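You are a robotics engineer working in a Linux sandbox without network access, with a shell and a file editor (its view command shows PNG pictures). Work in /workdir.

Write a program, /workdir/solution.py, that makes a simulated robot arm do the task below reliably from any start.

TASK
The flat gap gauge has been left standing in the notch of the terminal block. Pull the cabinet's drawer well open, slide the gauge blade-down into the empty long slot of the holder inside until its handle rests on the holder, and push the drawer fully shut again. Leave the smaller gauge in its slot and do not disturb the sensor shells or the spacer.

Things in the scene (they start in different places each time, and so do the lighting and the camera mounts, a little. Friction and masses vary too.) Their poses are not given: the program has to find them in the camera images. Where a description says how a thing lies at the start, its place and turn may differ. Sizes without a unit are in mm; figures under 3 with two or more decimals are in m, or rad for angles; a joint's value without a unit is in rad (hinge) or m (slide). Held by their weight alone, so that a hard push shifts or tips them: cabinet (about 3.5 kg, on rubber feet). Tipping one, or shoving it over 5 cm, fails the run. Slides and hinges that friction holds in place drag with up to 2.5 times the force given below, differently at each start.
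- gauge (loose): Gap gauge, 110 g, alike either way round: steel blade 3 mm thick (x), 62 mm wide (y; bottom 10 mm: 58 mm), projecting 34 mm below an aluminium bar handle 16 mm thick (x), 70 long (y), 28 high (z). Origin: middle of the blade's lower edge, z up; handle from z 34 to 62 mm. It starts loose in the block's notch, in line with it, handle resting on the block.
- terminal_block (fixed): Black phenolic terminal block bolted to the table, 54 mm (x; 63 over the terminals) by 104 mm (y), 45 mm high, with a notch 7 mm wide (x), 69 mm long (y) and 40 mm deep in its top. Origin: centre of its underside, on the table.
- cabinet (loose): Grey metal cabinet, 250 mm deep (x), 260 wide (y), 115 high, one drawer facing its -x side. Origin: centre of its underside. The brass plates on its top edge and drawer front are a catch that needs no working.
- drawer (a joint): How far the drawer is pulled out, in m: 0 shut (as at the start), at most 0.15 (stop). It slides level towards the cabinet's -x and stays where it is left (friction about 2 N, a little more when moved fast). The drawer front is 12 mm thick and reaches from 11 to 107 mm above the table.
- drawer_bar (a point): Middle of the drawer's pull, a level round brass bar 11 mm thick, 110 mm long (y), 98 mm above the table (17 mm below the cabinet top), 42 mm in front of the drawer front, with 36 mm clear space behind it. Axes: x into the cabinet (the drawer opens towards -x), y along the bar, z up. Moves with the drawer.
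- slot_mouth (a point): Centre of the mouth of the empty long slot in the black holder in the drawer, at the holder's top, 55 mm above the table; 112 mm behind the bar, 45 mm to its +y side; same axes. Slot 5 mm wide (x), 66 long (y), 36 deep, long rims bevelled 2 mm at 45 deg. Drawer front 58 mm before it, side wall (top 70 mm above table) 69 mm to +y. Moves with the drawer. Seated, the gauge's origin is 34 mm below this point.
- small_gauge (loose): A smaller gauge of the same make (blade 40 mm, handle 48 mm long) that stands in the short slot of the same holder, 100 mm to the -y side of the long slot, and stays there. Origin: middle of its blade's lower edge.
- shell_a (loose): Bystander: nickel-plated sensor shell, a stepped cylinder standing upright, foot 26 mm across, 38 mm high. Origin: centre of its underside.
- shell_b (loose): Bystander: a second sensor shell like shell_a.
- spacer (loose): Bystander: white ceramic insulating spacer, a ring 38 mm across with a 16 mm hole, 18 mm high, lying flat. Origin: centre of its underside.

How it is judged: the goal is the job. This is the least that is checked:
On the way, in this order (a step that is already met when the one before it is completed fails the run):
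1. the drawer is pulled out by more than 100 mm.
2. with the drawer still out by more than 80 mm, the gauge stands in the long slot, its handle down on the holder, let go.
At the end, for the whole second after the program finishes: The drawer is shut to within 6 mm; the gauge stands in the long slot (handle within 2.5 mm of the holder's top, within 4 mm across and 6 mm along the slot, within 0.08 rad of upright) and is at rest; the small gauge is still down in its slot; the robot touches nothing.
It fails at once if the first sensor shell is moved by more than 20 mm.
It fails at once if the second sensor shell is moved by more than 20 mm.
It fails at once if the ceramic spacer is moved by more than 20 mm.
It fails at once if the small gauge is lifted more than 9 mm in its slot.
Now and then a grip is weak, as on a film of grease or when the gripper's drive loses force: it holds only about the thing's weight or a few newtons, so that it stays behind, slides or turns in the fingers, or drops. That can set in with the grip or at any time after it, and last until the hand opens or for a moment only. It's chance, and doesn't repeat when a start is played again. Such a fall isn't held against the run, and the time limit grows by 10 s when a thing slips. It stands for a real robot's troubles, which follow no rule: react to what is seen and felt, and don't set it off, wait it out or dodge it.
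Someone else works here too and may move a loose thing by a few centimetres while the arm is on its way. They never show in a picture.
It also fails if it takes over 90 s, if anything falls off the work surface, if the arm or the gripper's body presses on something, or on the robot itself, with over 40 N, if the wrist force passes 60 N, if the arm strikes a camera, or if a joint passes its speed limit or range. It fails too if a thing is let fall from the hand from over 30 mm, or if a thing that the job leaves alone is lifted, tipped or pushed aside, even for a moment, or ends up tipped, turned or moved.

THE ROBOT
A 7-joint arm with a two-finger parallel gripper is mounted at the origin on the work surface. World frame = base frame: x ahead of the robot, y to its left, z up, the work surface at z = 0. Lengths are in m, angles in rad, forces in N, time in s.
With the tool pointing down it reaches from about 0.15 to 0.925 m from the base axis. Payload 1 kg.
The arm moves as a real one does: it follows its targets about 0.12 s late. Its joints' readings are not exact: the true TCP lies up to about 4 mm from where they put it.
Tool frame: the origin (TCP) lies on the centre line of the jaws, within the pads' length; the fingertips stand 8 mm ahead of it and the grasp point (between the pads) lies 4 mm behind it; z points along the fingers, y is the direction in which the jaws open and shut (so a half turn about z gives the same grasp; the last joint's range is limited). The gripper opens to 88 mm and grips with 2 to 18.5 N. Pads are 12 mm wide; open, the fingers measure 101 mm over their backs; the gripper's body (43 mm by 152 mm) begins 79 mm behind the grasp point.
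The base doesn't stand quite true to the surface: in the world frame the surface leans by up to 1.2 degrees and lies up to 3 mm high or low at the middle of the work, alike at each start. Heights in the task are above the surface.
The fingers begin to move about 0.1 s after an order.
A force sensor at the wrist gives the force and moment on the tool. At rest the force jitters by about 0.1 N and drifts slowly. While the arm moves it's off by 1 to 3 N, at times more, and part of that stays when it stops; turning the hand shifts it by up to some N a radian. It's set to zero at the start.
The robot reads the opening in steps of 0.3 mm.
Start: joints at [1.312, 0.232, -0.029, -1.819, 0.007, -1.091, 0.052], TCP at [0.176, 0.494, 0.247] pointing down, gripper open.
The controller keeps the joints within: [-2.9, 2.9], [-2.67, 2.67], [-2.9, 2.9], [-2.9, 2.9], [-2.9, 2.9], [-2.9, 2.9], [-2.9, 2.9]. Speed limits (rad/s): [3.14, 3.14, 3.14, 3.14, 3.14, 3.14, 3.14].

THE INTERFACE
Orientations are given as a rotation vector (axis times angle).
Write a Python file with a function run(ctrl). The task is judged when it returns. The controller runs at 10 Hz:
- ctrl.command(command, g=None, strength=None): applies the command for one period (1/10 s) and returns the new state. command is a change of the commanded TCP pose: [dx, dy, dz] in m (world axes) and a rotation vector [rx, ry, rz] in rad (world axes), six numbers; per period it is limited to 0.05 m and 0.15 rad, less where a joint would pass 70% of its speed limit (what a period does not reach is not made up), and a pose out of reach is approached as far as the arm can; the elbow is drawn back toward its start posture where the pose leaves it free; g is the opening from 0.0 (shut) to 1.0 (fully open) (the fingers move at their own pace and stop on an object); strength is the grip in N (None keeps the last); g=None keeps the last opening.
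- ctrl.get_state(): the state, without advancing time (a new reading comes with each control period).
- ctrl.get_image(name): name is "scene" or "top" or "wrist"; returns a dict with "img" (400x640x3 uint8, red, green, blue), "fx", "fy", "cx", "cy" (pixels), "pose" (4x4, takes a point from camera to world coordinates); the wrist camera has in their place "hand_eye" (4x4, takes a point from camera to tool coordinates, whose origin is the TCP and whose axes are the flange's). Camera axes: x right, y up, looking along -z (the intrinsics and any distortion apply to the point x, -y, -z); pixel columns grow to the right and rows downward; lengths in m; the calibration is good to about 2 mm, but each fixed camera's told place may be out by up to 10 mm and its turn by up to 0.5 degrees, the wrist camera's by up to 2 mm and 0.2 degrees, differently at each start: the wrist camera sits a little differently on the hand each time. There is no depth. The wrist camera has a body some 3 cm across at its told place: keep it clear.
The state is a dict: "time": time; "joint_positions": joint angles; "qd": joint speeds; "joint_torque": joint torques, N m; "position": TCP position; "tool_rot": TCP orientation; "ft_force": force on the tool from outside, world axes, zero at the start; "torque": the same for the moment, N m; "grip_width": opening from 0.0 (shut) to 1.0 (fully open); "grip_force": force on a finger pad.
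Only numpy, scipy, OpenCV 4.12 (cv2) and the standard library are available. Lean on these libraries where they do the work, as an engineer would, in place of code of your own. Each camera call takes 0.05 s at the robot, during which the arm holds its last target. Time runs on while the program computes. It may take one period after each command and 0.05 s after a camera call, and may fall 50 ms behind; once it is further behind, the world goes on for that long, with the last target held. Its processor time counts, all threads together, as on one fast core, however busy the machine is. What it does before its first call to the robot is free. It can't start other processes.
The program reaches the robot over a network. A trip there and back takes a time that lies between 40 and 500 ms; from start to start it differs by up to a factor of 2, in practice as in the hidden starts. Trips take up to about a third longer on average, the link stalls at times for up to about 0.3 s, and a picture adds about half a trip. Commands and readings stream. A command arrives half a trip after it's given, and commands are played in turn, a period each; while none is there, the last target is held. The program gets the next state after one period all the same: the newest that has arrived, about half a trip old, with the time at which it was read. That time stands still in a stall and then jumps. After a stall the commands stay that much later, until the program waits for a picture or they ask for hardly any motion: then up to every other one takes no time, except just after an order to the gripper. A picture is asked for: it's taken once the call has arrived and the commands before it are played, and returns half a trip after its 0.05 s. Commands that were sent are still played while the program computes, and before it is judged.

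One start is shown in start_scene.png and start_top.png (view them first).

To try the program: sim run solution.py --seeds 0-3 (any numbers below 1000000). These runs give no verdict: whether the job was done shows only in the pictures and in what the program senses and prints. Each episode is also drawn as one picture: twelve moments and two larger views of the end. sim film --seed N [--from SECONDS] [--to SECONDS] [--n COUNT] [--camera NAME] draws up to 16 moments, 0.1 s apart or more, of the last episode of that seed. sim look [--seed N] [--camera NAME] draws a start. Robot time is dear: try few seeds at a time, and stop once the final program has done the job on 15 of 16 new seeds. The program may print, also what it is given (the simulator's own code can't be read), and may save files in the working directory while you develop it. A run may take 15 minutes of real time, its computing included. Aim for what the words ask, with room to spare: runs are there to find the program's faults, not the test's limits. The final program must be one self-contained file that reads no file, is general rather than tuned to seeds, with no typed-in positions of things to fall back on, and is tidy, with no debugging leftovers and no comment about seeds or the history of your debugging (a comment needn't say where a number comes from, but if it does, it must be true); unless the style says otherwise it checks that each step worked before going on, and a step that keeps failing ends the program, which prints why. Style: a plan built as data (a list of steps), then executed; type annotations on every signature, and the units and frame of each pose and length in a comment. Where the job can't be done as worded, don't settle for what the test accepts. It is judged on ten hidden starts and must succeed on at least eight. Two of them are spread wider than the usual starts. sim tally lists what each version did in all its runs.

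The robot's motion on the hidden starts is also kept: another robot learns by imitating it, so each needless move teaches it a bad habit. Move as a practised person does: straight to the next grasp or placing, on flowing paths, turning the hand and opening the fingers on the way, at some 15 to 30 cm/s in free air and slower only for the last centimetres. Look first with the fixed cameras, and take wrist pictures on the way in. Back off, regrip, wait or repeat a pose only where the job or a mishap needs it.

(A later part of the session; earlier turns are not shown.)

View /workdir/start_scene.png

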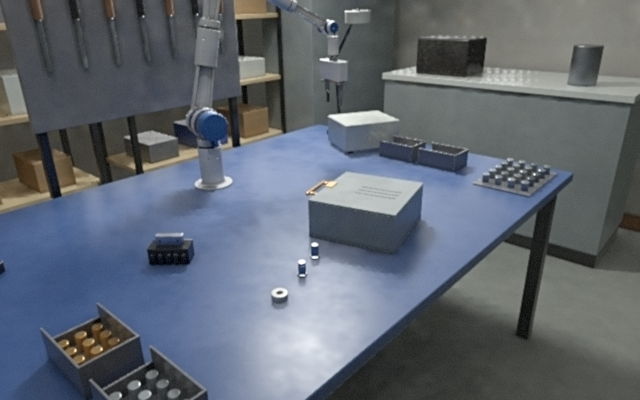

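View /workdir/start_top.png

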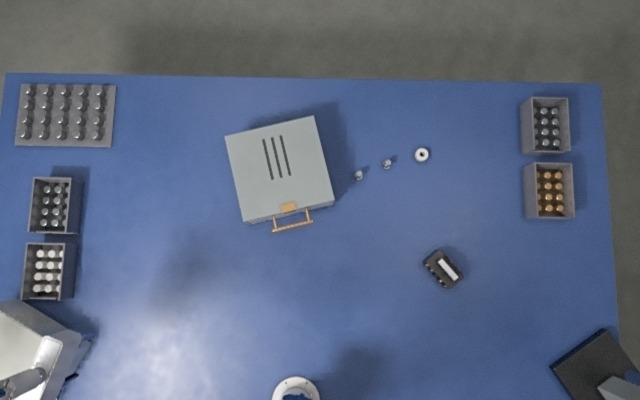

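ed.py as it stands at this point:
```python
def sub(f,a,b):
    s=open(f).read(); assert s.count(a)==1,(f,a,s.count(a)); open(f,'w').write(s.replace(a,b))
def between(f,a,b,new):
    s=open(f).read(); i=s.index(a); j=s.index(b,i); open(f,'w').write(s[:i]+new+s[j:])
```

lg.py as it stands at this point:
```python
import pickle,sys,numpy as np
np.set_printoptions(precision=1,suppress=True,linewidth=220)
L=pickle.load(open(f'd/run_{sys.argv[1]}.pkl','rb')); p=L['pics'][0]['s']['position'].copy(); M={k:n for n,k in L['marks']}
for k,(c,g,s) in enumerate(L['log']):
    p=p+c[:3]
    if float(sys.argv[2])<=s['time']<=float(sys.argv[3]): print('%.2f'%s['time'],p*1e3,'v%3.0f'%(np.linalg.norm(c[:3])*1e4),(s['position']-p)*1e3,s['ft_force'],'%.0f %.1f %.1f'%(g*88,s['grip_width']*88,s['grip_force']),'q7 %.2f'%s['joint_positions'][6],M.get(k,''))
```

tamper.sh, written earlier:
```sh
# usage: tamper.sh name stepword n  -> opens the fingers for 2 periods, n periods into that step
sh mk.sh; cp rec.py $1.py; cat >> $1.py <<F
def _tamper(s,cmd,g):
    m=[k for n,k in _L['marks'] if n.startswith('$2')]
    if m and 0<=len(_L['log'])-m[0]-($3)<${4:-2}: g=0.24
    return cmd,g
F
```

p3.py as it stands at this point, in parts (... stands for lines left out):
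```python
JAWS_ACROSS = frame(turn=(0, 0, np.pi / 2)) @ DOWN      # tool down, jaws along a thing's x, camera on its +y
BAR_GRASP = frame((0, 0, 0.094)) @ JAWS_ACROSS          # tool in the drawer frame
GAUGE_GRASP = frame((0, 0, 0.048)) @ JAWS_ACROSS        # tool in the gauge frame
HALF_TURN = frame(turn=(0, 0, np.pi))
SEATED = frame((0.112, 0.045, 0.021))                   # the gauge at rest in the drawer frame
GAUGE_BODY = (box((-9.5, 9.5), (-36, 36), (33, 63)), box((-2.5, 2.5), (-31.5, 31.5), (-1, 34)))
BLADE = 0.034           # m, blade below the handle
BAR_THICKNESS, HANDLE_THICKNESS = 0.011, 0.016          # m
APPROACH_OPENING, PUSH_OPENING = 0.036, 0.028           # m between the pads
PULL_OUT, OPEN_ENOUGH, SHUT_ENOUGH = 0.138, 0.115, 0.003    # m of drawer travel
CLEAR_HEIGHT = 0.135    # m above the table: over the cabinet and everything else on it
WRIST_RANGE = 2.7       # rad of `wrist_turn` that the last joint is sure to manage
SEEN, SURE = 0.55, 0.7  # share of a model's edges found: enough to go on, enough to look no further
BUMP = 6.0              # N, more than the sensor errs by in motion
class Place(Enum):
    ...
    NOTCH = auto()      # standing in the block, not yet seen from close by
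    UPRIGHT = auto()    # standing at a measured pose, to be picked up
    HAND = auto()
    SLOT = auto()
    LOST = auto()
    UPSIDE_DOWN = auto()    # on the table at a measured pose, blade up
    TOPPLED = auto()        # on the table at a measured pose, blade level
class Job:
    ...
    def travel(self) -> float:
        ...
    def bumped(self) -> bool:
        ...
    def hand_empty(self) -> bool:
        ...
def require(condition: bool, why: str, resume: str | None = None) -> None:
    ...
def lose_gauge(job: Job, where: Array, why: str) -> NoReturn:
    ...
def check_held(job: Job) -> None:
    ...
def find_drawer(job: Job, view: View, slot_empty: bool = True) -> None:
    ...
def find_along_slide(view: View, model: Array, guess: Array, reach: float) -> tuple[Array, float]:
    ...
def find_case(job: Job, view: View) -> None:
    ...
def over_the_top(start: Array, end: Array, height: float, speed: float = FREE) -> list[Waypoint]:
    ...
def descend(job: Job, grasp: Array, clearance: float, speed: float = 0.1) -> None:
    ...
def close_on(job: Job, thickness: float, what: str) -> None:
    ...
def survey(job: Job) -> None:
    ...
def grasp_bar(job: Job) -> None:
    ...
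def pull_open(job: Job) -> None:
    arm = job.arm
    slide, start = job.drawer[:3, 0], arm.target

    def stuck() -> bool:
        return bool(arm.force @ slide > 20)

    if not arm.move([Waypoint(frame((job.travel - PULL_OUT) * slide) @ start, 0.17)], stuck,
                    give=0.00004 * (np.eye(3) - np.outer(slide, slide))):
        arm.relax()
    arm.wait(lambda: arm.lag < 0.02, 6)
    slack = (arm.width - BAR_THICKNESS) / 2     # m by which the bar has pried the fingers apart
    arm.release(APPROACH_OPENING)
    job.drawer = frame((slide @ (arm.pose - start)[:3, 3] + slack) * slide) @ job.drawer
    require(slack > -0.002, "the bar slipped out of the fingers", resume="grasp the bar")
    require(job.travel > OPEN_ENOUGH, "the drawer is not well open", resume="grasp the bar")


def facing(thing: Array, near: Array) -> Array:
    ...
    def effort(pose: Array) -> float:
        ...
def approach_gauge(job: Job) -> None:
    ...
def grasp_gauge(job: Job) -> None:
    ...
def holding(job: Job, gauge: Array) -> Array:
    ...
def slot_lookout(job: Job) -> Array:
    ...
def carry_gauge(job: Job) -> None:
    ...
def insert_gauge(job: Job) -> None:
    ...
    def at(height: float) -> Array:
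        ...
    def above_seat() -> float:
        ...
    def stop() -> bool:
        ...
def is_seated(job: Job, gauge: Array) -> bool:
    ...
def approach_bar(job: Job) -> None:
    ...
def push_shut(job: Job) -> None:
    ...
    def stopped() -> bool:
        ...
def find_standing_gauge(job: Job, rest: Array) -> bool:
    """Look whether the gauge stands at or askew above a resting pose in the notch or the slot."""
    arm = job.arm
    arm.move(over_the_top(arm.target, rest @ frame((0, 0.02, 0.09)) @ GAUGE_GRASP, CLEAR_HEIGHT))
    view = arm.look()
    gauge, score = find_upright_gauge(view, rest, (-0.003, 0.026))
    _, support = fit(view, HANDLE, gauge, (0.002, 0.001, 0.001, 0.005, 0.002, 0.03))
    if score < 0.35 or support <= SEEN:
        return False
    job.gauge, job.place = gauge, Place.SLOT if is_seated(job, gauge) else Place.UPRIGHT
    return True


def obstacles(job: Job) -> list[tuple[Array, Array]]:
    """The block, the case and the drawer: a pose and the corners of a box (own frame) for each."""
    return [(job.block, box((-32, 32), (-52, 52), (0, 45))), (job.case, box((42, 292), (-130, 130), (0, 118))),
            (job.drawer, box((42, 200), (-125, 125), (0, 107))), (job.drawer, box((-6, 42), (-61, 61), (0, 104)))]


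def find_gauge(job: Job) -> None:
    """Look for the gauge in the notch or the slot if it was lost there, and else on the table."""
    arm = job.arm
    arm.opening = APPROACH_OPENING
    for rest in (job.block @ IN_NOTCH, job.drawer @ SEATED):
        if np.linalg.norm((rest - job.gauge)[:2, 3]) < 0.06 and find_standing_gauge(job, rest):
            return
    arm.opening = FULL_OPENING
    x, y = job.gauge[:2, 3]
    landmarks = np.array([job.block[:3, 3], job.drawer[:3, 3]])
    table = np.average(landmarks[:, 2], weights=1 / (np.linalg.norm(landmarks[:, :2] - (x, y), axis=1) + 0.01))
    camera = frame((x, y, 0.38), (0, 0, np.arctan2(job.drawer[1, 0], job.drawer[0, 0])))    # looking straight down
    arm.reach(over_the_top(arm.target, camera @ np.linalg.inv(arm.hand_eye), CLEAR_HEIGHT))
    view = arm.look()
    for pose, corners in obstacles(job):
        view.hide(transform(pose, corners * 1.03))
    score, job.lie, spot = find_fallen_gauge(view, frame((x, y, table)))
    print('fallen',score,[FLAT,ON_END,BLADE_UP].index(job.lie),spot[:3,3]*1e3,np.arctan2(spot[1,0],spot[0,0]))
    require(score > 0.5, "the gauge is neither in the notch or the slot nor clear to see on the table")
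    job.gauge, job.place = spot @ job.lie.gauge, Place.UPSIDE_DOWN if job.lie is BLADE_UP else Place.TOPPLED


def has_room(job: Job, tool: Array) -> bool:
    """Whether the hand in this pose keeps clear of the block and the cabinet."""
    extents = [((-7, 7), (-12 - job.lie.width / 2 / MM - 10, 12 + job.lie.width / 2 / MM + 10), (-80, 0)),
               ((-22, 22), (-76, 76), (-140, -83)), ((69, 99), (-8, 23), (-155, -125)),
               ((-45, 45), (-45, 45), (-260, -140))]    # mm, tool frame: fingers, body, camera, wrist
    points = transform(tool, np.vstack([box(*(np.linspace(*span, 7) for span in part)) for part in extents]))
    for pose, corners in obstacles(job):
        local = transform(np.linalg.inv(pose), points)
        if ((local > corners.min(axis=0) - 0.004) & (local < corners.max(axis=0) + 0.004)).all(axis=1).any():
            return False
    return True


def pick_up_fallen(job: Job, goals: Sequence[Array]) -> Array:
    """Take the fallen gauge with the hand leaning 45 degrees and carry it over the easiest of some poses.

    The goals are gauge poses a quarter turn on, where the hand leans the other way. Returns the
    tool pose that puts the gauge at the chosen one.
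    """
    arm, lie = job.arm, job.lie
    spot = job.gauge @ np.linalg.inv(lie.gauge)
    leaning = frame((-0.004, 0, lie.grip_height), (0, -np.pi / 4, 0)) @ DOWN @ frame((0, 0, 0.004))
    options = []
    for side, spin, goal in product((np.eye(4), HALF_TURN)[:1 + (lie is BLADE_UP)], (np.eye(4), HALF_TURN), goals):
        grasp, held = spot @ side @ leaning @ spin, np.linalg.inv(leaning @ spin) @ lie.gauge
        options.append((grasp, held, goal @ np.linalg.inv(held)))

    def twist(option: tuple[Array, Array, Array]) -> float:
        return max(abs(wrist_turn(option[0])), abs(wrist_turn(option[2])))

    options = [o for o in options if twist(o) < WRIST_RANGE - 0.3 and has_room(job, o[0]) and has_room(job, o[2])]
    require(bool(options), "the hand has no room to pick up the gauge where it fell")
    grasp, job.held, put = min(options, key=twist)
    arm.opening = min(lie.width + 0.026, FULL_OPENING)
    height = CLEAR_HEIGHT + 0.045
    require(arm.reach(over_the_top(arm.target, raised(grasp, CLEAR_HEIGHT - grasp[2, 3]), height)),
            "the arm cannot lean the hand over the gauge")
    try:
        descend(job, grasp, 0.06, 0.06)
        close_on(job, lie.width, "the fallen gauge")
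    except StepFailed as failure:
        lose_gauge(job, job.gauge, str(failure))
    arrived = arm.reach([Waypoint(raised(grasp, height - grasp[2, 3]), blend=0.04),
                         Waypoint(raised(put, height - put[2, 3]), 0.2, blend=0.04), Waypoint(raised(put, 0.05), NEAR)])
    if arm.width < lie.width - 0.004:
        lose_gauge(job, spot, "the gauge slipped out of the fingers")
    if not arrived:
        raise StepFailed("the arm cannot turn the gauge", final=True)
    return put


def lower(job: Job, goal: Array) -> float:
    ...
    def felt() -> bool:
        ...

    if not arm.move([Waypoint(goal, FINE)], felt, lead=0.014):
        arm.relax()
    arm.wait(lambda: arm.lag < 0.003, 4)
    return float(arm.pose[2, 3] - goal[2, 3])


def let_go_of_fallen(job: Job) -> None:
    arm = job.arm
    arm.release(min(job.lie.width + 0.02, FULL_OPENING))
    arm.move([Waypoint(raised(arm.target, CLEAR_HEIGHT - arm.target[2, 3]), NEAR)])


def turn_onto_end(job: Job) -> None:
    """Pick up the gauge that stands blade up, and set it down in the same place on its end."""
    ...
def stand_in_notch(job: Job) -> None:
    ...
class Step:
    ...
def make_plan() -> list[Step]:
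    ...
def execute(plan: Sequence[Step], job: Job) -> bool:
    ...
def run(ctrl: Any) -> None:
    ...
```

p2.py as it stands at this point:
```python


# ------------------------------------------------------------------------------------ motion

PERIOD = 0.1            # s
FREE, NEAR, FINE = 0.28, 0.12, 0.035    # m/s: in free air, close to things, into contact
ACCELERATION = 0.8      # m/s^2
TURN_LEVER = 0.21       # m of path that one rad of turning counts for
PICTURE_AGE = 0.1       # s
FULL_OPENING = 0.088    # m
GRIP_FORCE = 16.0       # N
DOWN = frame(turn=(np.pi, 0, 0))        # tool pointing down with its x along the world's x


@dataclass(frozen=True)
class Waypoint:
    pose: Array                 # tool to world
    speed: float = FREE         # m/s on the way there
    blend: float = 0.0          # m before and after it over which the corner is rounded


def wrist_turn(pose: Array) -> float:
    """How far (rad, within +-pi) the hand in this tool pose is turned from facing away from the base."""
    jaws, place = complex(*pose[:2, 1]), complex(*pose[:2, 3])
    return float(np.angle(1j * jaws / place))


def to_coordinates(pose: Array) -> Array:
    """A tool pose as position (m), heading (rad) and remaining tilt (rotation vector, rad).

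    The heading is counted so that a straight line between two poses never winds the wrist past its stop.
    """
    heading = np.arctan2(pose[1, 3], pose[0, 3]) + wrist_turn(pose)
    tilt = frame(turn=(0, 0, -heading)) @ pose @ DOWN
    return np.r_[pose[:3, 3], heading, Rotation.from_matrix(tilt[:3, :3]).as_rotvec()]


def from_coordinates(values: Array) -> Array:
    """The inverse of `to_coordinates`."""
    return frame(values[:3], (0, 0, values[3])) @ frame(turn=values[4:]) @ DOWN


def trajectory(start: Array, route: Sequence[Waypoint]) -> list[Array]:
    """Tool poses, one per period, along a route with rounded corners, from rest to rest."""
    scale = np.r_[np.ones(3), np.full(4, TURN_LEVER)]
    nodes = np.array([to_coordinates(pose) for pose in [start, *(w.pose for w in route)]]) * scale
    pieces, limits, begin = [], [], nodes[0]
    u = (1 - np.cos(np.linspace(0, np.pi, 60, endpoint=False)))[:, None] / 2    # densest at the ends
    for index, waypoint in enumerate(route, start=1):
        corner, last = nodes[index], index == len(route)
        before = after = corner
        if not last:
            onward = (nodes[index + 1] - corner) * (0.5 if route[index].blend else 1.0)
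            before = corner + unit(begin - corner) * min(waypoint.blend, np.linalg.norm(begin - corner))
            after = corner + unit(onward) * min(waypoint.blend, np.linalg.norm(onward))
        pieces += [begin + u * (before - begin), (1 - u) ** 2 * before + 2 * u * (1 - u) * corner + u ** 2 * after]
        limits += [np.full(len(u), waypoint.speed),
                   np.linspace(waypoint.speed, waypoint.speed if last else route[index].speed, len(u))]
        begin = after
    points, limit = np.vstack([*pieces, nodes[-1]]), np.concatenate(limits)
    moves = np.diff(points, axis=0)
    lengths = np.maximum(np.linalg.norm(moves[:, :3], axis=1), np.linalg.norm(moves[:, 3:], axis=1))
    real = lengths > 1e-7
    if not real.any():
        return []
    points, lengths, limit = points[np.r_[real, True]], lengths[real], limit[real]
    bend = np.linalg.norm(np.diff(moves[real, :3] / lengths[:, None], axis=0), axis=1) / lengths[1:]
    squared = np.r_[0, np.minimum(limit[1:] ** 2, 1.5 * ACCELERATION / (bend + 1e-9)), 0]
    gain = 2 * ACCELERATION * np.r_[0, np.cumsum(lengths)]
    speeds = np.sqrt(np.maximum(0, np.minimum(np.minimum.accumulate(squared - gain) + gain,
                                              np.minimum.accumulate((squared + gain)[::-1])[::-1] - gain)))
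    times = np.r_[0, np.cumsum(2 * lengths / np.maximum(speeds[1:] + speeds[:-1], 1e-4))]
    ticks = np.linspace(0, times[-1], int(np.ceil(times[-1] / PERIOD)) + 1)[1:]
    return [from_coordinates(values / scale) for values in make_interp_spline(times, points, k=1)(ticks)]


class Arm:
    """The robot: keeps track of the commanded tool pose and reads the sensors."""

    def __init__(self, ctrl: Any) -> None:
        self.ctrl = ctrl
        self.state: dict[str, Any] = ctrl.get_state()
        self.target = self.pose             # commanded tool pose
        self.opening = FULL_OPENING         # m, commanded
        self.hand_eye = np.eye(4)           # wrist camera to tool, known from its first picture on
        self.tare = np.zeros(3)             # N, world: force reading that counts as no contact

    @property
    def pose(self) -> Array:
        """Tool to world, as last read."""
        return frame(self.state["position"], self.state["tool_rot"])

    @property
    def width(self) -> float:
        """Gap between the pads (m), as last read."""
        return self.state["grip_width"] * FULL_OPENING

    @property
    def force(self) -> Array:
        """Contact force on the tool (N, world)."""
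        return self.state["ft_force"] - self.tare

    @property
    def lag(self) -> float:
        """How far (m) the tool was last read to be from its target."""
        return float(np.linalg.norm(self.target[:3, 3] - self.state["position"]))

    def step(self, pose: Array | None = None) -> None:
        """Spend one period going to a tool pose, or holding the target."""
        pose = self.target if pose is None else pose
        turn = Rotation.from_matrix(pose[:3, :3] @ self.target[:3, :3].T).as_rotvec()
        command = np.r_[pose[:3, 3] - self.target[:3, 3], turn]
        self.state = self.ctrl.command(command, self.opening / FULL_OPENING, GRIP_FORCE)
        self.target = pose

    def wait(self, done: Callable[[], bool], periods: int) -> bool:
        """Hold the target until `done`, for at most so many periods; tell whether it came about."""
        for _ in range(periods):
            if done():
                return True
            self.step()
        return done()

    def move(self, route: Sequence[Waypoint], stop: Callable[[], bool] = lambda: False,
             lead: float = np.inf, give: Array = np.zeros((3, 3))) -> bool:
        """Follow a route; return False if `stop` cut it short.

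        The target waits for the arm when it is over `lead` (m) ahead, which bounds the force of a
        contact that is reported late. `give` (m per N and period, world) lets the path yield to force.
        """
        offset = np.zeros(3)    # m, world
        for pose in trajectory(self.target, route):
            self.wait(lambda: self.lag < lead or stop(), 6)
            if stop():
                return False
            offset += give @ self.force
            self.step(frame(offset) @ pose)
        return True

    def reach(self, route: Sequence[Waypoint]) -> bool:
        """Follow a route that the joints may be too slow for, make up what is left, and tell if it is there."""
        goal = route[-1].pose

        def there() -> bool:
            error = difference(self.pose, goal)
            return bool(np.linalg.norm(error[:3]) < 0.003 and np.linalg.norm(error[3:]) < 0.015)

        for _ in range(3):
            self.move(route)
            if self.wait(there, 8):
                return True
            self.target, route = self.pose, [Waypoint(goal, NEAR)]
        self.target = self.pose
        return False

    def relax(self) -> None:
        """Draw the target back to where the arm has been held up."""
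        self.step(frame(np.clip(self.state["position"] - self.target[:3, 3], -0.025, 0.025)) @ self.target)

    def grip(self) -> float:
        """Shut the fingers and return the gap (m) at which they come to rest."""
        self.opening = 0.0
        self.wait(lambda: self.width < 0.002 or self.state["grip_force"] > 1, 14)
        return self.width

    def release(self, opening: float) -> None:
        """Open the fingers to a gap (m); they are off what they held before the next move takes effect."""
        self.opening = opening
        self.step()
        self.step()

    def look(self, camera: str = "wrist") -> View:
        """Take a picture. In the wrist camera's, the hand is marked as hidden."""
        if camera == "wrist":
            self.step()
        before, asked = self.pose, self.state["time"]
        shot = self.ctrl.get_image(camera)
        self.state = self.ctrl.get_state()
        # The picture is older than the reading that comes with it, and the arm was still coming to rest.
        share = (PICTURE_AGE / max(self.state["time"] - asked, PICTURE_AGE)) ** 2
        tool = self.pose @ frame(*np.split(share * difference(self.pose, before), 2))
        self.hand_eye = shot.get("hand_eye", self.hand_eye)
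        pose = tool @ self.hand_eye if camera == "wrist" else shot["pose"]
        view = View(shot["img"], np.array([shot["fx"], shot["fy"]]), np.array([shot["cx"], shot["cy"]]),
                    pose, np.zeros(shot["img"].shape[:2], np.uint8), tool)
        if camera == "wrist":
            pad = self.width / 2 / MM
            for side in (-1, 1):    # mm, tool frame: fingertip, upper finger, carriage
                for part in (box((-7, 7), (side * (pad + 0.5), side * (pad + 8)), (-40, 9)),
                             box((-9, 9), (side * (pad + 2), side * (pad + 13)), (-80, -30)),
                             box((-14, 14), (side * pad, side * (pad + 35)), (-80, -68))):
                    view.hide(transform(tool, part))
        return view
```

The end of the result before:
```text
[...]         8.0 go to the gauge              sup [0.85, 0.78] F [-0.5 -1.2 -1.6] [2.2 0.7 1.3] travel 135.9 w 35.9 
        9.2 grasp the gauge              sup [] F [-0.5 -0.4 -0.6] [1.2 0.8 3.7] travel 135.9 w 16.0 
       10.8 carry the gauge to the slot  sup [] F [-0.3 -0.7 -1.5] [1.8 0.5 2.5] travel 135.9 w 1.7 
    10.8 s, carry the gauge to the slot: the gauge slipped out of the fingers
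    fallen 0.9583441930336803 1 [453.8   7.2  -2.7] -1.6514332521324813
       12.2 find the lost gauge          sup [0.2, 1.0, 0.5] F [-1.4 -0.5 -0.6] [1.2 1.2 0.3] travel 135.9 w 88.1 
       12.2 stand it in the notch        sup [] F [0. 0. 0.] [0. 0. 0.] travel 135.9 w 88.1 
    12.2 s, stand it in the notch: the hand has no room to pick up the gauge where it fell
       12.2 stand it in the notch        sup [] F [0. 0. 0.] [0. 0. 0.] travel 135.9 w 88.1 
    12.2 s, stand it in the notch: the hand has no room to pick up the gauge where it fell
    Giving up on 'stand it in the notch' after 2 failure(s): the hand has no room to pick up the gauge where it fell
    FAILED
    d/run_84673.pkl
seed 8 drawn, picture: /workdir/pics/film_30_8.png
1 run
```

```bash
cd /workdir; python3 - <<'E'
from ed import *
between('p3.py','    return [(job.block, box','\n\n\ndef find_gauge','''    return [(job.block, box((-32, 32), (-52, 52), (0, 45))), (job.case, box((42, 292), (-130, 130), (0, 118))),
            (job.drawer, box((54, 200), (-119, 119), (0, 72))), (job.drawer, box((42, 54), (-125, 125), (0, 107))),
            (job.drawer, box((-6, 42), (-61, 61), (0, 104))), (job.drawer, box((104, 120), (-80, -30), (0, 84)))]''')
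sub('p3.py','"""The block, the case and the drawer: a pose and the corners of a box (own frame) for each."""','"""Block, case, tray, drawer front, pull and small gauge: a pose and a box (own frame) for each."""')
between('p3.py','    leaning = frame','    def twist','''    options = []
    sides = (np.eye(4), HALF_TURN)
    for lean, side, spin, goal in product((45, 35), sides if lie is BLADE_UP else sides[:1], sides, goals):
        hand = frame((-0.004, 0, lie.grip_height), (0, -np.radians(lean), 0)) @ DOWN @ frame((0, 0, 0.004)) @ spin
        held = np.linalg.inv(hand) @ lie.gauge
        options.append((spot @ side @ hand, held, goal @ np.linalg.inv(held)))

''')
sub('p3.py',"return max(abs(wrist_turn(option[0])), abs(wrist_turn(option[2])))","return round(max(abs(wrist_turn(option[0])), abs(wrist_turn(option[2]))), 1)")
sub('p3.py',"hand leaning 45 degrees and","hand leaning and")
sub('p3.py',"((-45, 45), (-45, 45), (-260, -140))","((-40, 40), (-40, 40), (-260, -140))")
E
sh tamper.sh drop carry 10; sim run drop.py --seeds 8 | cut -c1-190 | tail -n +9;  sh tamper.sh drop carry 8; sim run drop.py --seeds 10 | cut -c1-190 | grep -v -e survey -e 'the bar  ' -e pull
```

```text
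       10.9 carry the gauge to the slot  sup [] F [-0.4 -0.7 -1.6] [1.5 1.1 2.5] travel 136.0 w 1.7 
    10.9 s, carry the gauge to the slot: the gauge slipped out of the fingers
    fallen 0.9459563310434699 0 [487.4 -93.9  -2.3] 3.066969762109652
       12.2 find the lost gauge          sup [1.0, 0.63, 0.52] F [-0.4 -0.8 -0.6] [1.5 0.9 0.3] travel 136.0 w 88.1 
       24.9 stand it in the notch        sup [] F [-1.4 -0.3 -2.2] [1.6 2.6 4.4] travel 136.0 w 88.1 
       27.0 go to the gauge              sup [0.74, 0.81] F [-0.4 -0.1 -1.2] [0.7 1.9 0.6] travel 136.0 w 35.9 
       28.3 grasp the gauge              sup [] F [ 0.  -0.4 -0.3] [1.  0.5 0.6] travel 136.0 w 16.0 
       31.2 carry the gauge to the slot  sup [] F [-0.9 -1.4 -1.8] [1.3 0.7 1.4] travel 136.0 w 16.0 
       33.6 slide the gauge in           sup [0.67, 0.78, 0.85, 0.8] F [-2.1 -1.1 -1.3] [0.9 0.7 8.7] travel 134.0 w 16.0 [-0.3  1.1  3.6  2.9 -0.1  0.3]
       35.1 go to the bar                sup [0.89, 0.67] F [ 0.  -0.8 -0.4] [1.8 0.4 0.6] travel 134.0 w 27.9 [ 0.2  0.1  0.5  0.7  0.  -9. ]
       38.4 push the drawer shut         sup [0.86, 0.83] F [-10.6  -2.8  -0.8] [1.5 1.6 7.3] travel -1.6 w 27.9 
    OK
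    d/run_84673.pkl
seed 8 drawn, picture: /workdir/pics/film_31_8.png
1 run
seed 10: stopped at 28.17 s: the force at the wrist passed 60 N (28.17 s, 0.98 s of it while the program computed)
  peaks (forces smoothed over 0.04 s; joint_speed as a share of its limit): {'wrist_N': 61.86, 'joint_speed': 0.7}
  printed:
        8.2 go to the gauge              sup [0.9, 0.67] F [-0.7 -1.3 -1. ] [3.8 0.5 6.1] travel 131.8 w 35.9 
        9.5 grasp the gauge              sup [] F [-0.8 -1.1 -0.8] [1.5 0.5 0.8] travel 131.8 w 16.0 
       10.9 carry the gauge to the slot  sup [] F [-1.2 -2.1 -2.7] [2.1 0.9 2. ] travel 131.8 w 4.0 
    10.9 s, carry the gauge to the slot: the gauge slipped out of the fingers
    fallen 0.932374032091024 0 [ 491.  -103.    -4.2] 2.249432339129495
       12.5 find the lost gauge          sup [0.98, 0.6, 0.48] F [-0.7 -0.6 -1.9] [0.8 0.6 0.5] travel 131.8 w 88.1 
       25.1 stand it in the notch        sup [] F [-1.3 -1.  -3.2] [1.6 1.2 3.5] travel 131.8 w 88.1 
       27.3 go to the gauge              sup [0.71, 0.72] F [-0.4 -0.4 -0.6] [1.2 1.4 0.7] travel 131.8 w 35.9 
       27.9 grasp the gauge              sup [] F [-0.  -0.2 -0.6] [0.4 0.5 0.5] travel 131.8 w 35.9 
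    d/run_9114.pkl
seed 10 drawn, picture: /workdir/pics/film_32_10.png
1 run
```

```bash
cd /workdir; python3 lg.py 9114 24 29;  python3 - <<'E'
import pickle,numpy as np
np.set_printoptions(precision=2,suppress=True)
L=pickle.load(open('d/run_9114.pkl','rb'))
for c,g,s in L['log'][105::5]: print(round(s['time'],1),s['joint_positions'],np.round(abs(s['qd']).max(),2))
E
```

View /workdir/pics/film_32_10.png

```text
24.04 [ 438.1 -310.3   64.7] v  0 [2.  4.5 0.5] [ 0.7 -0.4 -1.3] 0 69.8 16.0 q7 0.19 
24.14 [ 438.1 -310.3   64.7] v  0 [ 2.   4.6 -2.6] [ 0.6 -0.1 -1.3] 0 69.8 16.0 q7 0.18 
24.23 [ 438.1 -310.3   64.7] v  0 [ 1.8  4.6 -4.1] [ 0.6  0.2 -1.1] 88 69.8 16.0 q7 0.18 
24.33 [ 438.1 -310.3   64.7] v  0 [ 1.7  4.6 -5. ] [ 0.9 -0.3 -1.3] 88 69.8 16.0 q7 0.17 
24.44 [ 438.1 -310.3   68.5] v 37 [ 2.   4.4 -8.3] [0.6 0.3 0.2] 88 74.8 0.0 q7 0.16 
24.51 [ 438.1 -310.3   78.9] v104 [  2.3   4.2 -18.3] [ 0.6 -0.1  0. ] 88 84.1 0.0 q7 0.15 
24.64 [ 438.1 -310.3   90.5] v116 [  2.    4.4 -27.9] [1.3 0.1 0. ] 88 87.8 0.0 q7 0.14 
24.73 [ 438.1 -310.3  102.1] v116 [  0.8   5.  -34.3] [ 1.2 -0.5 -0.5] 88 88.1 0.0 q7 0.13 
24.84 [ 438.1 -310.3  113.7] v116 [  1.3   5.5 -34.4] [ 1.3 -0.1 -0.2] 88 88.1 0.0 q7 0.11 
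24.93 [ 438.1 -310.3  125.3] v116 [  1.5   5.2 -35.2] [1.  0.  0.1] 88 88.1 0.0 q7 0.09 
25.04 [ 438.1 -310.3  135.7] v104 [  1.5   5.2 -32.9] [ 0.4 -0.4  0.1] 88 88.1 0.0 q7 0.07 
25.12 [ 438.1 -310.3  139.5] v 37 [  1.5   5.2 -27. ] [ 0.9  0.3 -0.8] 88 88.1 0.0 q7 0.05 
25.23 [ 438.1 -310.3  139.4] v  1 [  1.5   5.1 -14.8] [0.4 0.2 0. ] 36 88.1 0.0 q7 0.03 go to the gauge
25.33 [ 438.2 -310.4  139.2] v  2 [ 1.7  4.9 -6.7] [ 0.7 -0.2  0. ] 36 88.1 0.0 q7 0.01 
25.43 [ 438.4 -310.6  139. ] v  4 [ 1.2  4.8 -4. ] [0.9 0.1 0.3] 36 84.8 0.0 q7 0.01 
25.53 [ 438.7 -310.8  138.6] v  5 [ 2.1  5.1 -3.6] [ 1.  -0.2  0.2] 36 67.8 0.0 q7 0.03 
25.63 [ 439.  -311.1  138.3] v  5 [ 2.8  6.1 -4.3] [ 0.9  0.  -0. ] 36 49.5 0.0 q7 0.10 
25.73 [ 439.3 -311.3  137.9] v  5 [ 3.6  7.3 -4.8] [-0.2 -0.3  0.4] 36 38.2 0.0 q7 0.19 
25.84 [ 439.6 -311.6  137.5] v  5 [ 5.   9.6 -6.9] [1.2 0.7 0.6] 36 36.2 0.0 q7 0.33 
25.94 [ 439.9 -311.8  137.2] v  5 [  6.4  12.6 -10.6] [ 1.1 -0.4 -0.5] 36 35.9 0.0 q7 0.43 
26.04 [ 440.2 -312.   136.8] v  5 [  7.5  15.8 -15.6] [0.6 1.4 0.7] 36 35.9 0.0 q7 0.50 
26.14 [ 440.5 -312.3  136.4] v  5 [  7.8  18.5 -22.4] [ 0.9 -0.3  0.4] 36 35.9 0.0 q7 0.52 
26.23 [ 440.8 -312.5  136.1] v  5 [  6.4  21.  -28.7] [ 0.   0.3 -0.6] 36 35.9 0.0 q7 0.48 
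26.27 [ 441.1 -312.8  135.7] v  5 [  6.2  21.6 -29.6] [-0.4  0.2 -0.1] 36 35.9 0.0 q7 0.45 
26.43 [ 441.4 -313.   135.3] v  5 [  7.4  20.4 -29.3] [-0.3 -0.1  0.2] 36 35.9 0.0 q7 0.24 
26.53 [ 441.7 -313.2  135. ] v  5 [  8.4  20.1 -27.6] [ 0.8 -0.2  0.3] 36 35.9 0.0 q7 0.15 
26.63 [ 441.9 -313.4  134.7] v  4 [  5.5  19.8 -28.4] [ 0.6  0.3 -0.2] 36 35.9 0.0 q7 0.06 
26.73 [ 442.1 -313.5  134.6] v  2 [  6.2  19.3 -28.1] [1.  0.1 0.3] 36 35.9 0.0 q7 -0.05 
26.84 [ 442.1 -313.5  134.5] v  1 [  8.2  20.2 -27.4] [-0.1 -0.3 -0.4] 36 35.9 0.0 q7 -0.18 
26.93 [ 442.1 -313.5  134.5] v  0 [  8.9  20.6 -27.7] [ 0.  -0.1 -0.3] 36 35.9 0.0 q7 -0.26 
27.36 [ 441.6 -313.6  130.9] v 36 [  9.   20.6 -24.8] [ 0.3  0.  -0.1] 36 35.9 0.0 q7 -0.44 grasp the gauge
27.47 [ 440.3 -313.8  120.8] v102 [ 10.9  21.2 -15.1] [0.3 0.5 0.5] 36 35.9 0.0 q7 -0.44 
27.57 [ 439.1 -314.   110. ] v109 [11.9 21.  -7. ] [ 0.1 -0.2  0.5] 36 35.9 0.0 q7 -0.45 
27.68 [ 438.3 -314.2   99.5] v105 [12.8 19.9 -3.4] [0.2 0.  0.4] 36 35.9 0.0 q7 -0.46 
27.77 [ 437.9 -314.2   89.3] v102 [12.1 19.6 -2.4] [ 0.1  0.3 -0. ] 36 35.9 0.0 q7 -0.46 
27.88 [ 437.8 -314.3   79.5] v 98 [11.2 19.4 -2.7] [-0.  -0.   0.2] 36 35.9 0.0 q7 -0.46 
27.93 [ 437.8 -314.3   70. ] v 95 [10.8 19.3  0.9] [ 0.4  0.2 -0.6] 36 35.9 0.0 q7 -0.46 
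27.93 [ 437.8 -314.3   60.8] v 92 [10.8 19.3 10. ] [ 0.4  0.2 -0.6] 36 35.9 0.0 q7 -0.46 
11.5 [-0.2   0.24  0.01 -1.95  0.06 -0.95 -1.47] 0.7
12.0 [-0.43  0.26  0.05 -1.85  0.3  -1.14 -2.03] 0.41
13.7 [-0.44  0.27  0.06 -1.84  0.31 -1.15 -2.05] 0.36
14.2 [-0.26  0.23 -0.02 -1.92  0.14 -0.98 -1.44] 1.8
14.7 [-0.06  0.32 -0.11 -1.87 -0.06 -1.07 -0.64] 1.32
15.2 [-0.04  0.51 -0.15 -1.7   0.03 -1.35 -0.13] 0.82
15.7 [-0.18  0.66 -0.15 -1.58  0.3  -1.57  0.23] 0.59
16.2 [-0.29  0.69 -0.09 -1.58  0.41 -1.6   0.36] 0.14
16.7 [-0.33  0.72 -0.03 -1.61  0.38 -1.54  0.37] 0.2
17.2 [-0.37  0.77  0.02 -1.62  0.36 -1.46  0.37] 0.13
17.7 [-0.4   0.81  0.07 -1.63  0.34 -1.41  0.38] 0.09
18.2 [-0.42  0.84  0.1  -1.64  0.32 -1.37  0.38] 0.05
18.7 [-0.44  0.8   0.12 -1.64  0.31 -1.41  0.41] 0.3
19.2 [-0.44  0.61  0.13 -1.62  0.31 -1.58  0.47] 0.4
19.7 [-0.4   0.41  0.07 -1.75  0.15 -1.3   0.44] 0.85
20.2 [-0.33  0.23 -0.03 -2.01 -0.06 -0.79  0.45] 1.1
20.7 [-0.07  0.18 -0.39 -2.27 -0.6  -0.16  0.85] 1.97
21.2 [ 0.23  0.51 -0.82 -2.34 -0.51  0.32  0.87] 0.54
21.7 [ 0.13  0.51 -0.69 -2.35 -0.32  0.35  0.67] 0.34
22.2 [ 0.07  0.47 -0.61 -2.35 -0.19  0.32  0.52] 0.28
22.7 [ 0.01  0.46 -0.55 -2.38 -0.09  0.41  0.38] 0.23
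23.2 [-0.08  0.46 -0.45 -2.39 -0.01  0.44  0.28] 0.18
23.7 [-0.15  0.49 -0.37 -2.4   0.04  0.48  0.22] 0.15
24.2 [-0.21  0.51 -0.3  -2.4   0.08  0.52  0.18] 0.09
24.7 [-0.24  0.48 -0.27 -2.41  0.11  0.5   0.13] 0.28
25.2 [-0.18  0.33 -0.33 -2.37  0.18  0.32  0.03] 0.31
25.7 [-0.56  0.23 -0.01 -2.38 -0.23  0.18  0.19] 2.09
26.2 [-1.56  0.29  1.09 -2.43 -0.81 -0.12  0.48] 2.1
26.7 [-1.75  0.5   1.44 -2.29 -0.71 -0.58 -0.05] 1.16
27.6 [-1.58  0.46  1.28 -2.22 -0.63 -0.69 -0.45] 0.4
27.9 [-1.43  0.46  1.08 -2.23 -0.64 -0.59 -0.46] 0.61
```

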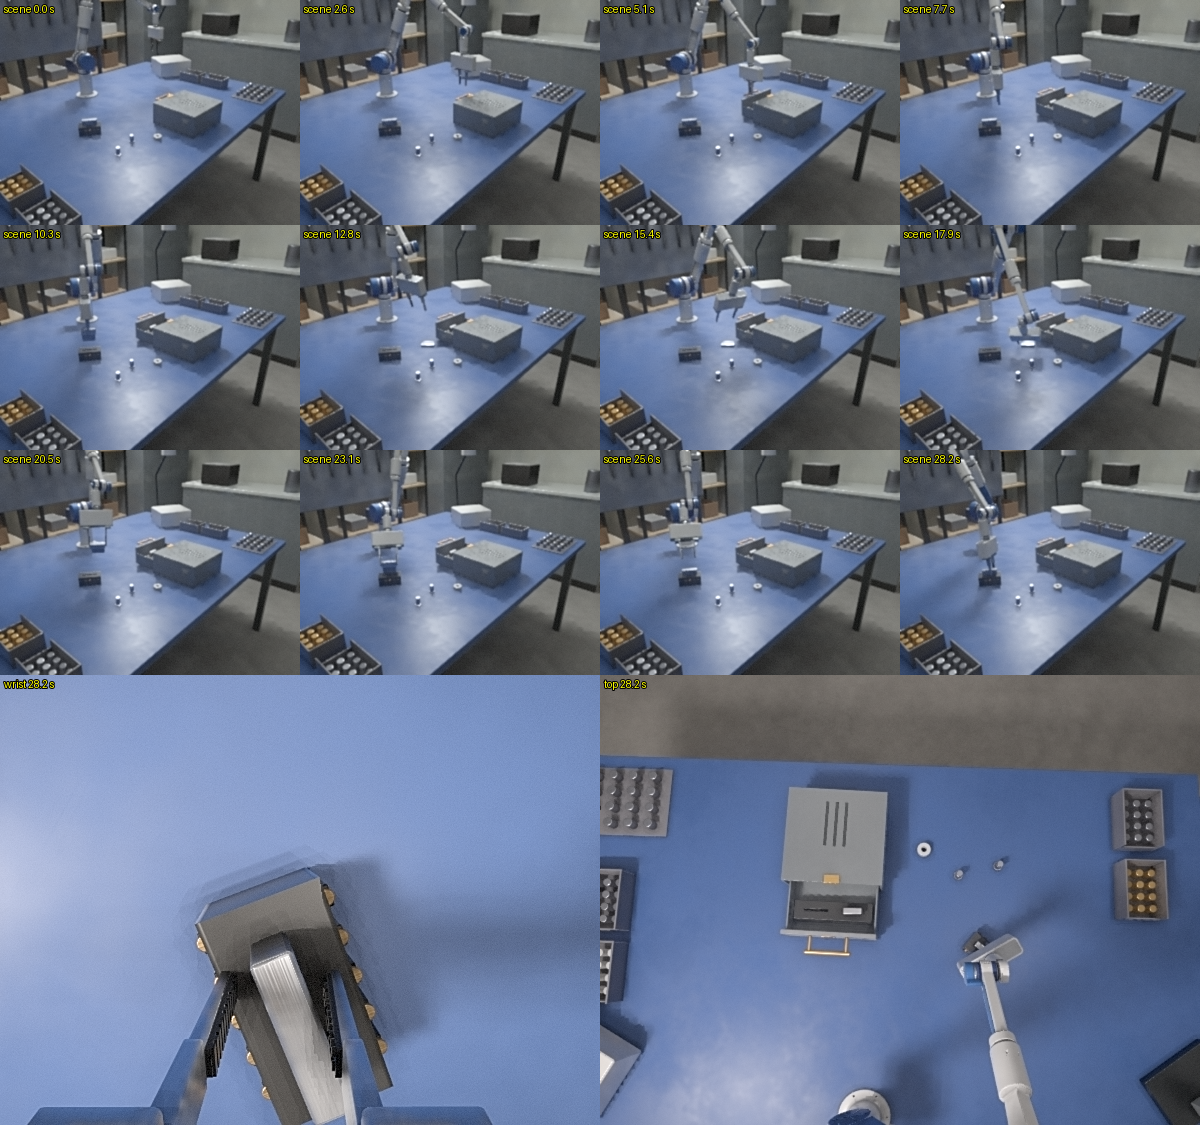

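```bash
cd /workdir; python3 - <<'E'
from ed import *
between('p2.py','    def reach(','    def relax','''    def settle(self) -> bool:
        """Wait for the arm to be at its target; if it stays away, take the target to be where it is.

        That happens when the controller has dropped part of a move that was too fast for a joint.
        """
        def there() -> bool:
            error = difference(self.pose, self.target)
            return bool(np.linalg.norm(error[:3]) < 0.004 and np.linalg.norm(error[3:]) < 0.015)

        if self.wait(there, 8):
            return True
        self.target = self.pose
        return False

    def reach(self, route: Sequence[Waypoint]) -> bool:
        """Follow a route, make up what the joints were too slow for, and tell whether it is there."""
        for _ in range(3):
            self.move(route)
            if self.settle():
                return True
            route = [Waypoint(route[-1].pose, NEAR)]
        return False

''')
sub('p2.py','''                    view.hide(transform(tool, part))
''','''                    view.hide(transform(tool, part))
            self.settle()
''')
sub('p3.py','''    arm.move([Waypoint(raised(arm.target, CLEAR_HEIGHT - arm.target[2, 3]), NEAR)])''','''    clear = raised(arm.target, CLEAR_HEIGHT + 0.02 - arm.target[2, 3])
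    upright = from_coordinates(np.r_[to_coordinates(clear)[:4], 0, 0, 0])
    arm.reach([Waypoint(clear, NEAR, blend=0.02), Waypoint(upright, NEAR)])''')
sub('p3.py','def let_go_of_fallen(job: Job) -> None:\n','def let_go_of_fallen(job: Job) -> None:\n    """Open the fingers, rise, and straighten the hand slowly: the wrist may pass its stretched posture."""\n')
sub('p3.py','put[2, 3]), 0.2, blend','put[2, 3]), 0.16, blend')
sub('p3.py','''    arm.move(over_the_top(arm.target, rest @ frame((0, 0.02, 0.09))''','''    arm.move(over_the_top(arm.target, rest @ frame((0, 0.02, 0.09))''')
E
sh tamper.sh drop carry 8; sim run drop.py --seeds 10 | cut -c1-190 | grep -v -e survey -e 'grasp the bar  ' -e pull; sh tamper.sh drop carry 9; sim run drop.py --seeds 11-12 | cut -c1-190 | grep -v -e survey -e 'grasp the bar  ' -e pull
```

```text
seed 10: ran (33.75 s, 2.17 s of it while the program computed)
  peaks (forces smoothed over 0.04 s; joint_speed as a share of its limit): {'wrist_N': 7.21, 'joint_speed': 0.67}
  printed:
        8.2 go to the gauge              sup [0.9, 0.67] F [-0.7 -1.2 -1. ] [3.8 0.5 6.1] travel 131.8 w 35.9 
        9.5 grasp the gauge              sup [] F [-0.8 -1.1 -0.7] [1.5 0.5 0.9] travel 131.8 w 16.0 
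       10.9 carry the gauge to the slot  sup [] F [-1.2 -2.1 -2.7] [2.1 0.9 2. ] travel 131.8 w 4.0 
    10.9 s, carry the gauge to the slot: the gauge slipped out of the fingers
    fallen 0.7933402990341827 2 [520.3 -70.9  -2.2] -2.8249871272579345
       12.5 find the lost gauge          sup [0.52, 0.97, 0.95] F [-0.7 -0.6 -1.9] [0.8 0.6 0.5] travel 131.8 w 88.1 
       27.9 turn it onto its end         sup [] F [-1.3 -0.9 -2.3] [1.6 1.1 4.3] travel 131.8 w 35.9 
    fallen 0.9575540169939184 1 [520.1 -71.5  -5.9] -1.2403590860017943
       31.3 find it again                sup [0.3, 1.0, 0.62] F [-0.8 -0.7 -1.3] [1.3 0.6 1.1] travel 131.8 w 88.1 
       31.3 stand it in the notch        sup [] F [0. 0. 0.] [0. 0. 0.] travel 131.8 w 88.1 
    31.3 s, stand it in the notch: the hand has no room to pick up the gauge where it fell
       31.3 stand it in the notch        sup [] F [0. 0. 0.] [0. 0. 0.] travel 131.8 w 88.1 
    31.3 s, stand it in the notch: the hand has no room to pick up the gauge where it fell
    Giving up on 'stand it in the notch' after 2 failure(s): the hand has no room to pick up the gauge where it fell
    FAILED
    d/run_9114.pkl
seed 10 drawn, picture: /workdir/pics/film_33_10.png
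1 run
seed 11: ran (43.92 s, 1.16 s of it while the program computed)
  peaks (forces smoothed over 0.04 s; joint_speed as a share of its limit): {'wrist_N': 24.41, 'joint_speed': 0.69}
  printed:
        8.5 go to the gauge              sup [0.89, 0.78] F [-1.2 -0.9 -1.3] [1.4 1.1 1.3] travel 137.4 w 35.9 
        9.8 grasp the gauge              sup [] F [-0.3 -0.9 -0.6] [0.5 0.5 2.9] travel 137.4 w 16.0 
       11.3 carry the gauge to the slot  sup [] F [-1.  -1.1 -1.6] [0.8 0.6 3.3] travel 137.4 w 2.3 
    11.3 s, carry the gauge to the slot: the gauge slipped out of the fingers
    fallen 0.945829226036347 0 [ 482.3 -235.    -6.2] -0.1611708974821262
       12.5 find the lost gauge          sup [1.0, 0.67, 0.41] F [-0.8 -0.8 -0.8] [1.5 1.  0.6] travel 137.4 w 88.1 
       28.2 stand it in the notch        sup [] F [-1.4 -1.1 -3. ] [ 0.9  5.3 23.4] travel 137.4 w 88.1 
       30.2 go to the gauge              sup [0.92, 0.83] F [-0.8 -0.3 -0.7] [0.8 1.  0.6] travel 137.4 w 35.9 
       31.6 grasp the gauge              sup [] F [-0.4 -0.4 -0.4] [0.5 0.3 0.7] travel 137.4 w 16.0 
       34.7 carry the gauge to the slot  sup [] F [-1.6 -1.1 -1.8] [0.7 1.2 0.4] travel 137.4 w 16.0 
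       37.5 slide the gauge in           sup [0.67, 0.68, 0.92, 0.84] F [-3.  -1.7 -1.3] [ 0.3  0.2 12.3] travel 134.6 w 16.0 [ 0.9 -2.  -0.9 -1.   0.   1.4]
       39.0 go to the bar                sup [0.87, 0.64] F [-0.5 -1.2 -0.8] [1.2 0.5 0.6] travel 134.6 w 27.9 [ 0.1  0.3 -0.2  0.4 -0.   2. ]
       42.5 push the drawer shut         sup [0.86, 0.72] F [-11.7  -1.2  -1.3] [0.5 3.3 6.3] travel -1.8 w 27.9 
    OK
    d/run_21285.pkl
seed 12: ran (43.43 s, 0.96 s of it while the program computed)
  peaks (forces smoothed over 0.04 s; joint_speed as a share of its limit): {'wrist_N': 11.99, 'joint_speed': 0.69}
  printed:
        8.2 go to the gauge              sup [0.83, 1.0] F [-1.  -1.5 -1.1] [0.7 0.9 1.3] travel 137.7 w 35.9 
        9.5 grasp the gauge              sup [] F [-0.7 -0.5 -0.5] [0.3 0.6 3.7] travel 137.7 w 16.0 
       11.0 carry the gauge to the slot  sup [] F [-0.8 -1.1 -2. ] [1.2 0.6 3.1] travel 137.7 w 2.0 
    11.0 s, carry the gauge to the slot: the gauge slipped out of the fingers
    fallen 0.9637160852992078 0 [480.4 -47.5   0.3] -0.015741088126444508
       12.2 find the lost gauge          sup [0.97, 0.53, 0.83] F [-0.5 -0.7 -0.7] [0.7 0.9 0.7] travel 137.7 w 88.1 
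       27.4 stand it in the notch        sup [] F [-1.3 -0.7 -2. ] [ 1.1  3.2 11. ] travel 137.7 w 88.1 
       29.5 go to the gauge              sup [0.81, 0.94] F [-0.9 -0.8 -0.3] [0.2 0.9 1.1] travel 137.7 w 35.9 
       30.8 grasp the gauge              sup [] F [-1.3 -0.6 -0.4] [0.1 1.  1.3] travel 137.7 w 16.0 
       34.2 carry the gauge to the slot  sup [] F [-1.5 -2.1 -1.9] [1.5 1.1 1.5] travel 137.7 w 16.0 
       36.7 slide the gauge in           sup [0.51, 0.83, 0.91, 0.72] F [-0.7 -0.7 -1.4] [0.4 0.6 2. ] travel 137.0 w 16.0 [ 0.7 -2.   3.5 -5.   0.   0.3]
       38.5 go to the bar                sup [0.91, 0.78] F [-2.8 -1.4 -1.2] [ 2.2  0.8 10. ] travel 137.0 w 27.9 [0.4 2.4 1.2 0.2 0.1 2.6]
       42.1 push the drawer shut         sup [0.84, 1.0] F [-10.7  -1.9  -2.7] [0.2 2.5 6.4] travel -1.0 w 27.9 
    OK
    d/run_97904.pkl
seed 11 drawn, picture: /workdir/pics/film_35_11.png
seed 12 drawn, picture: /workdir/pics/film_35_12.png
2 run
```

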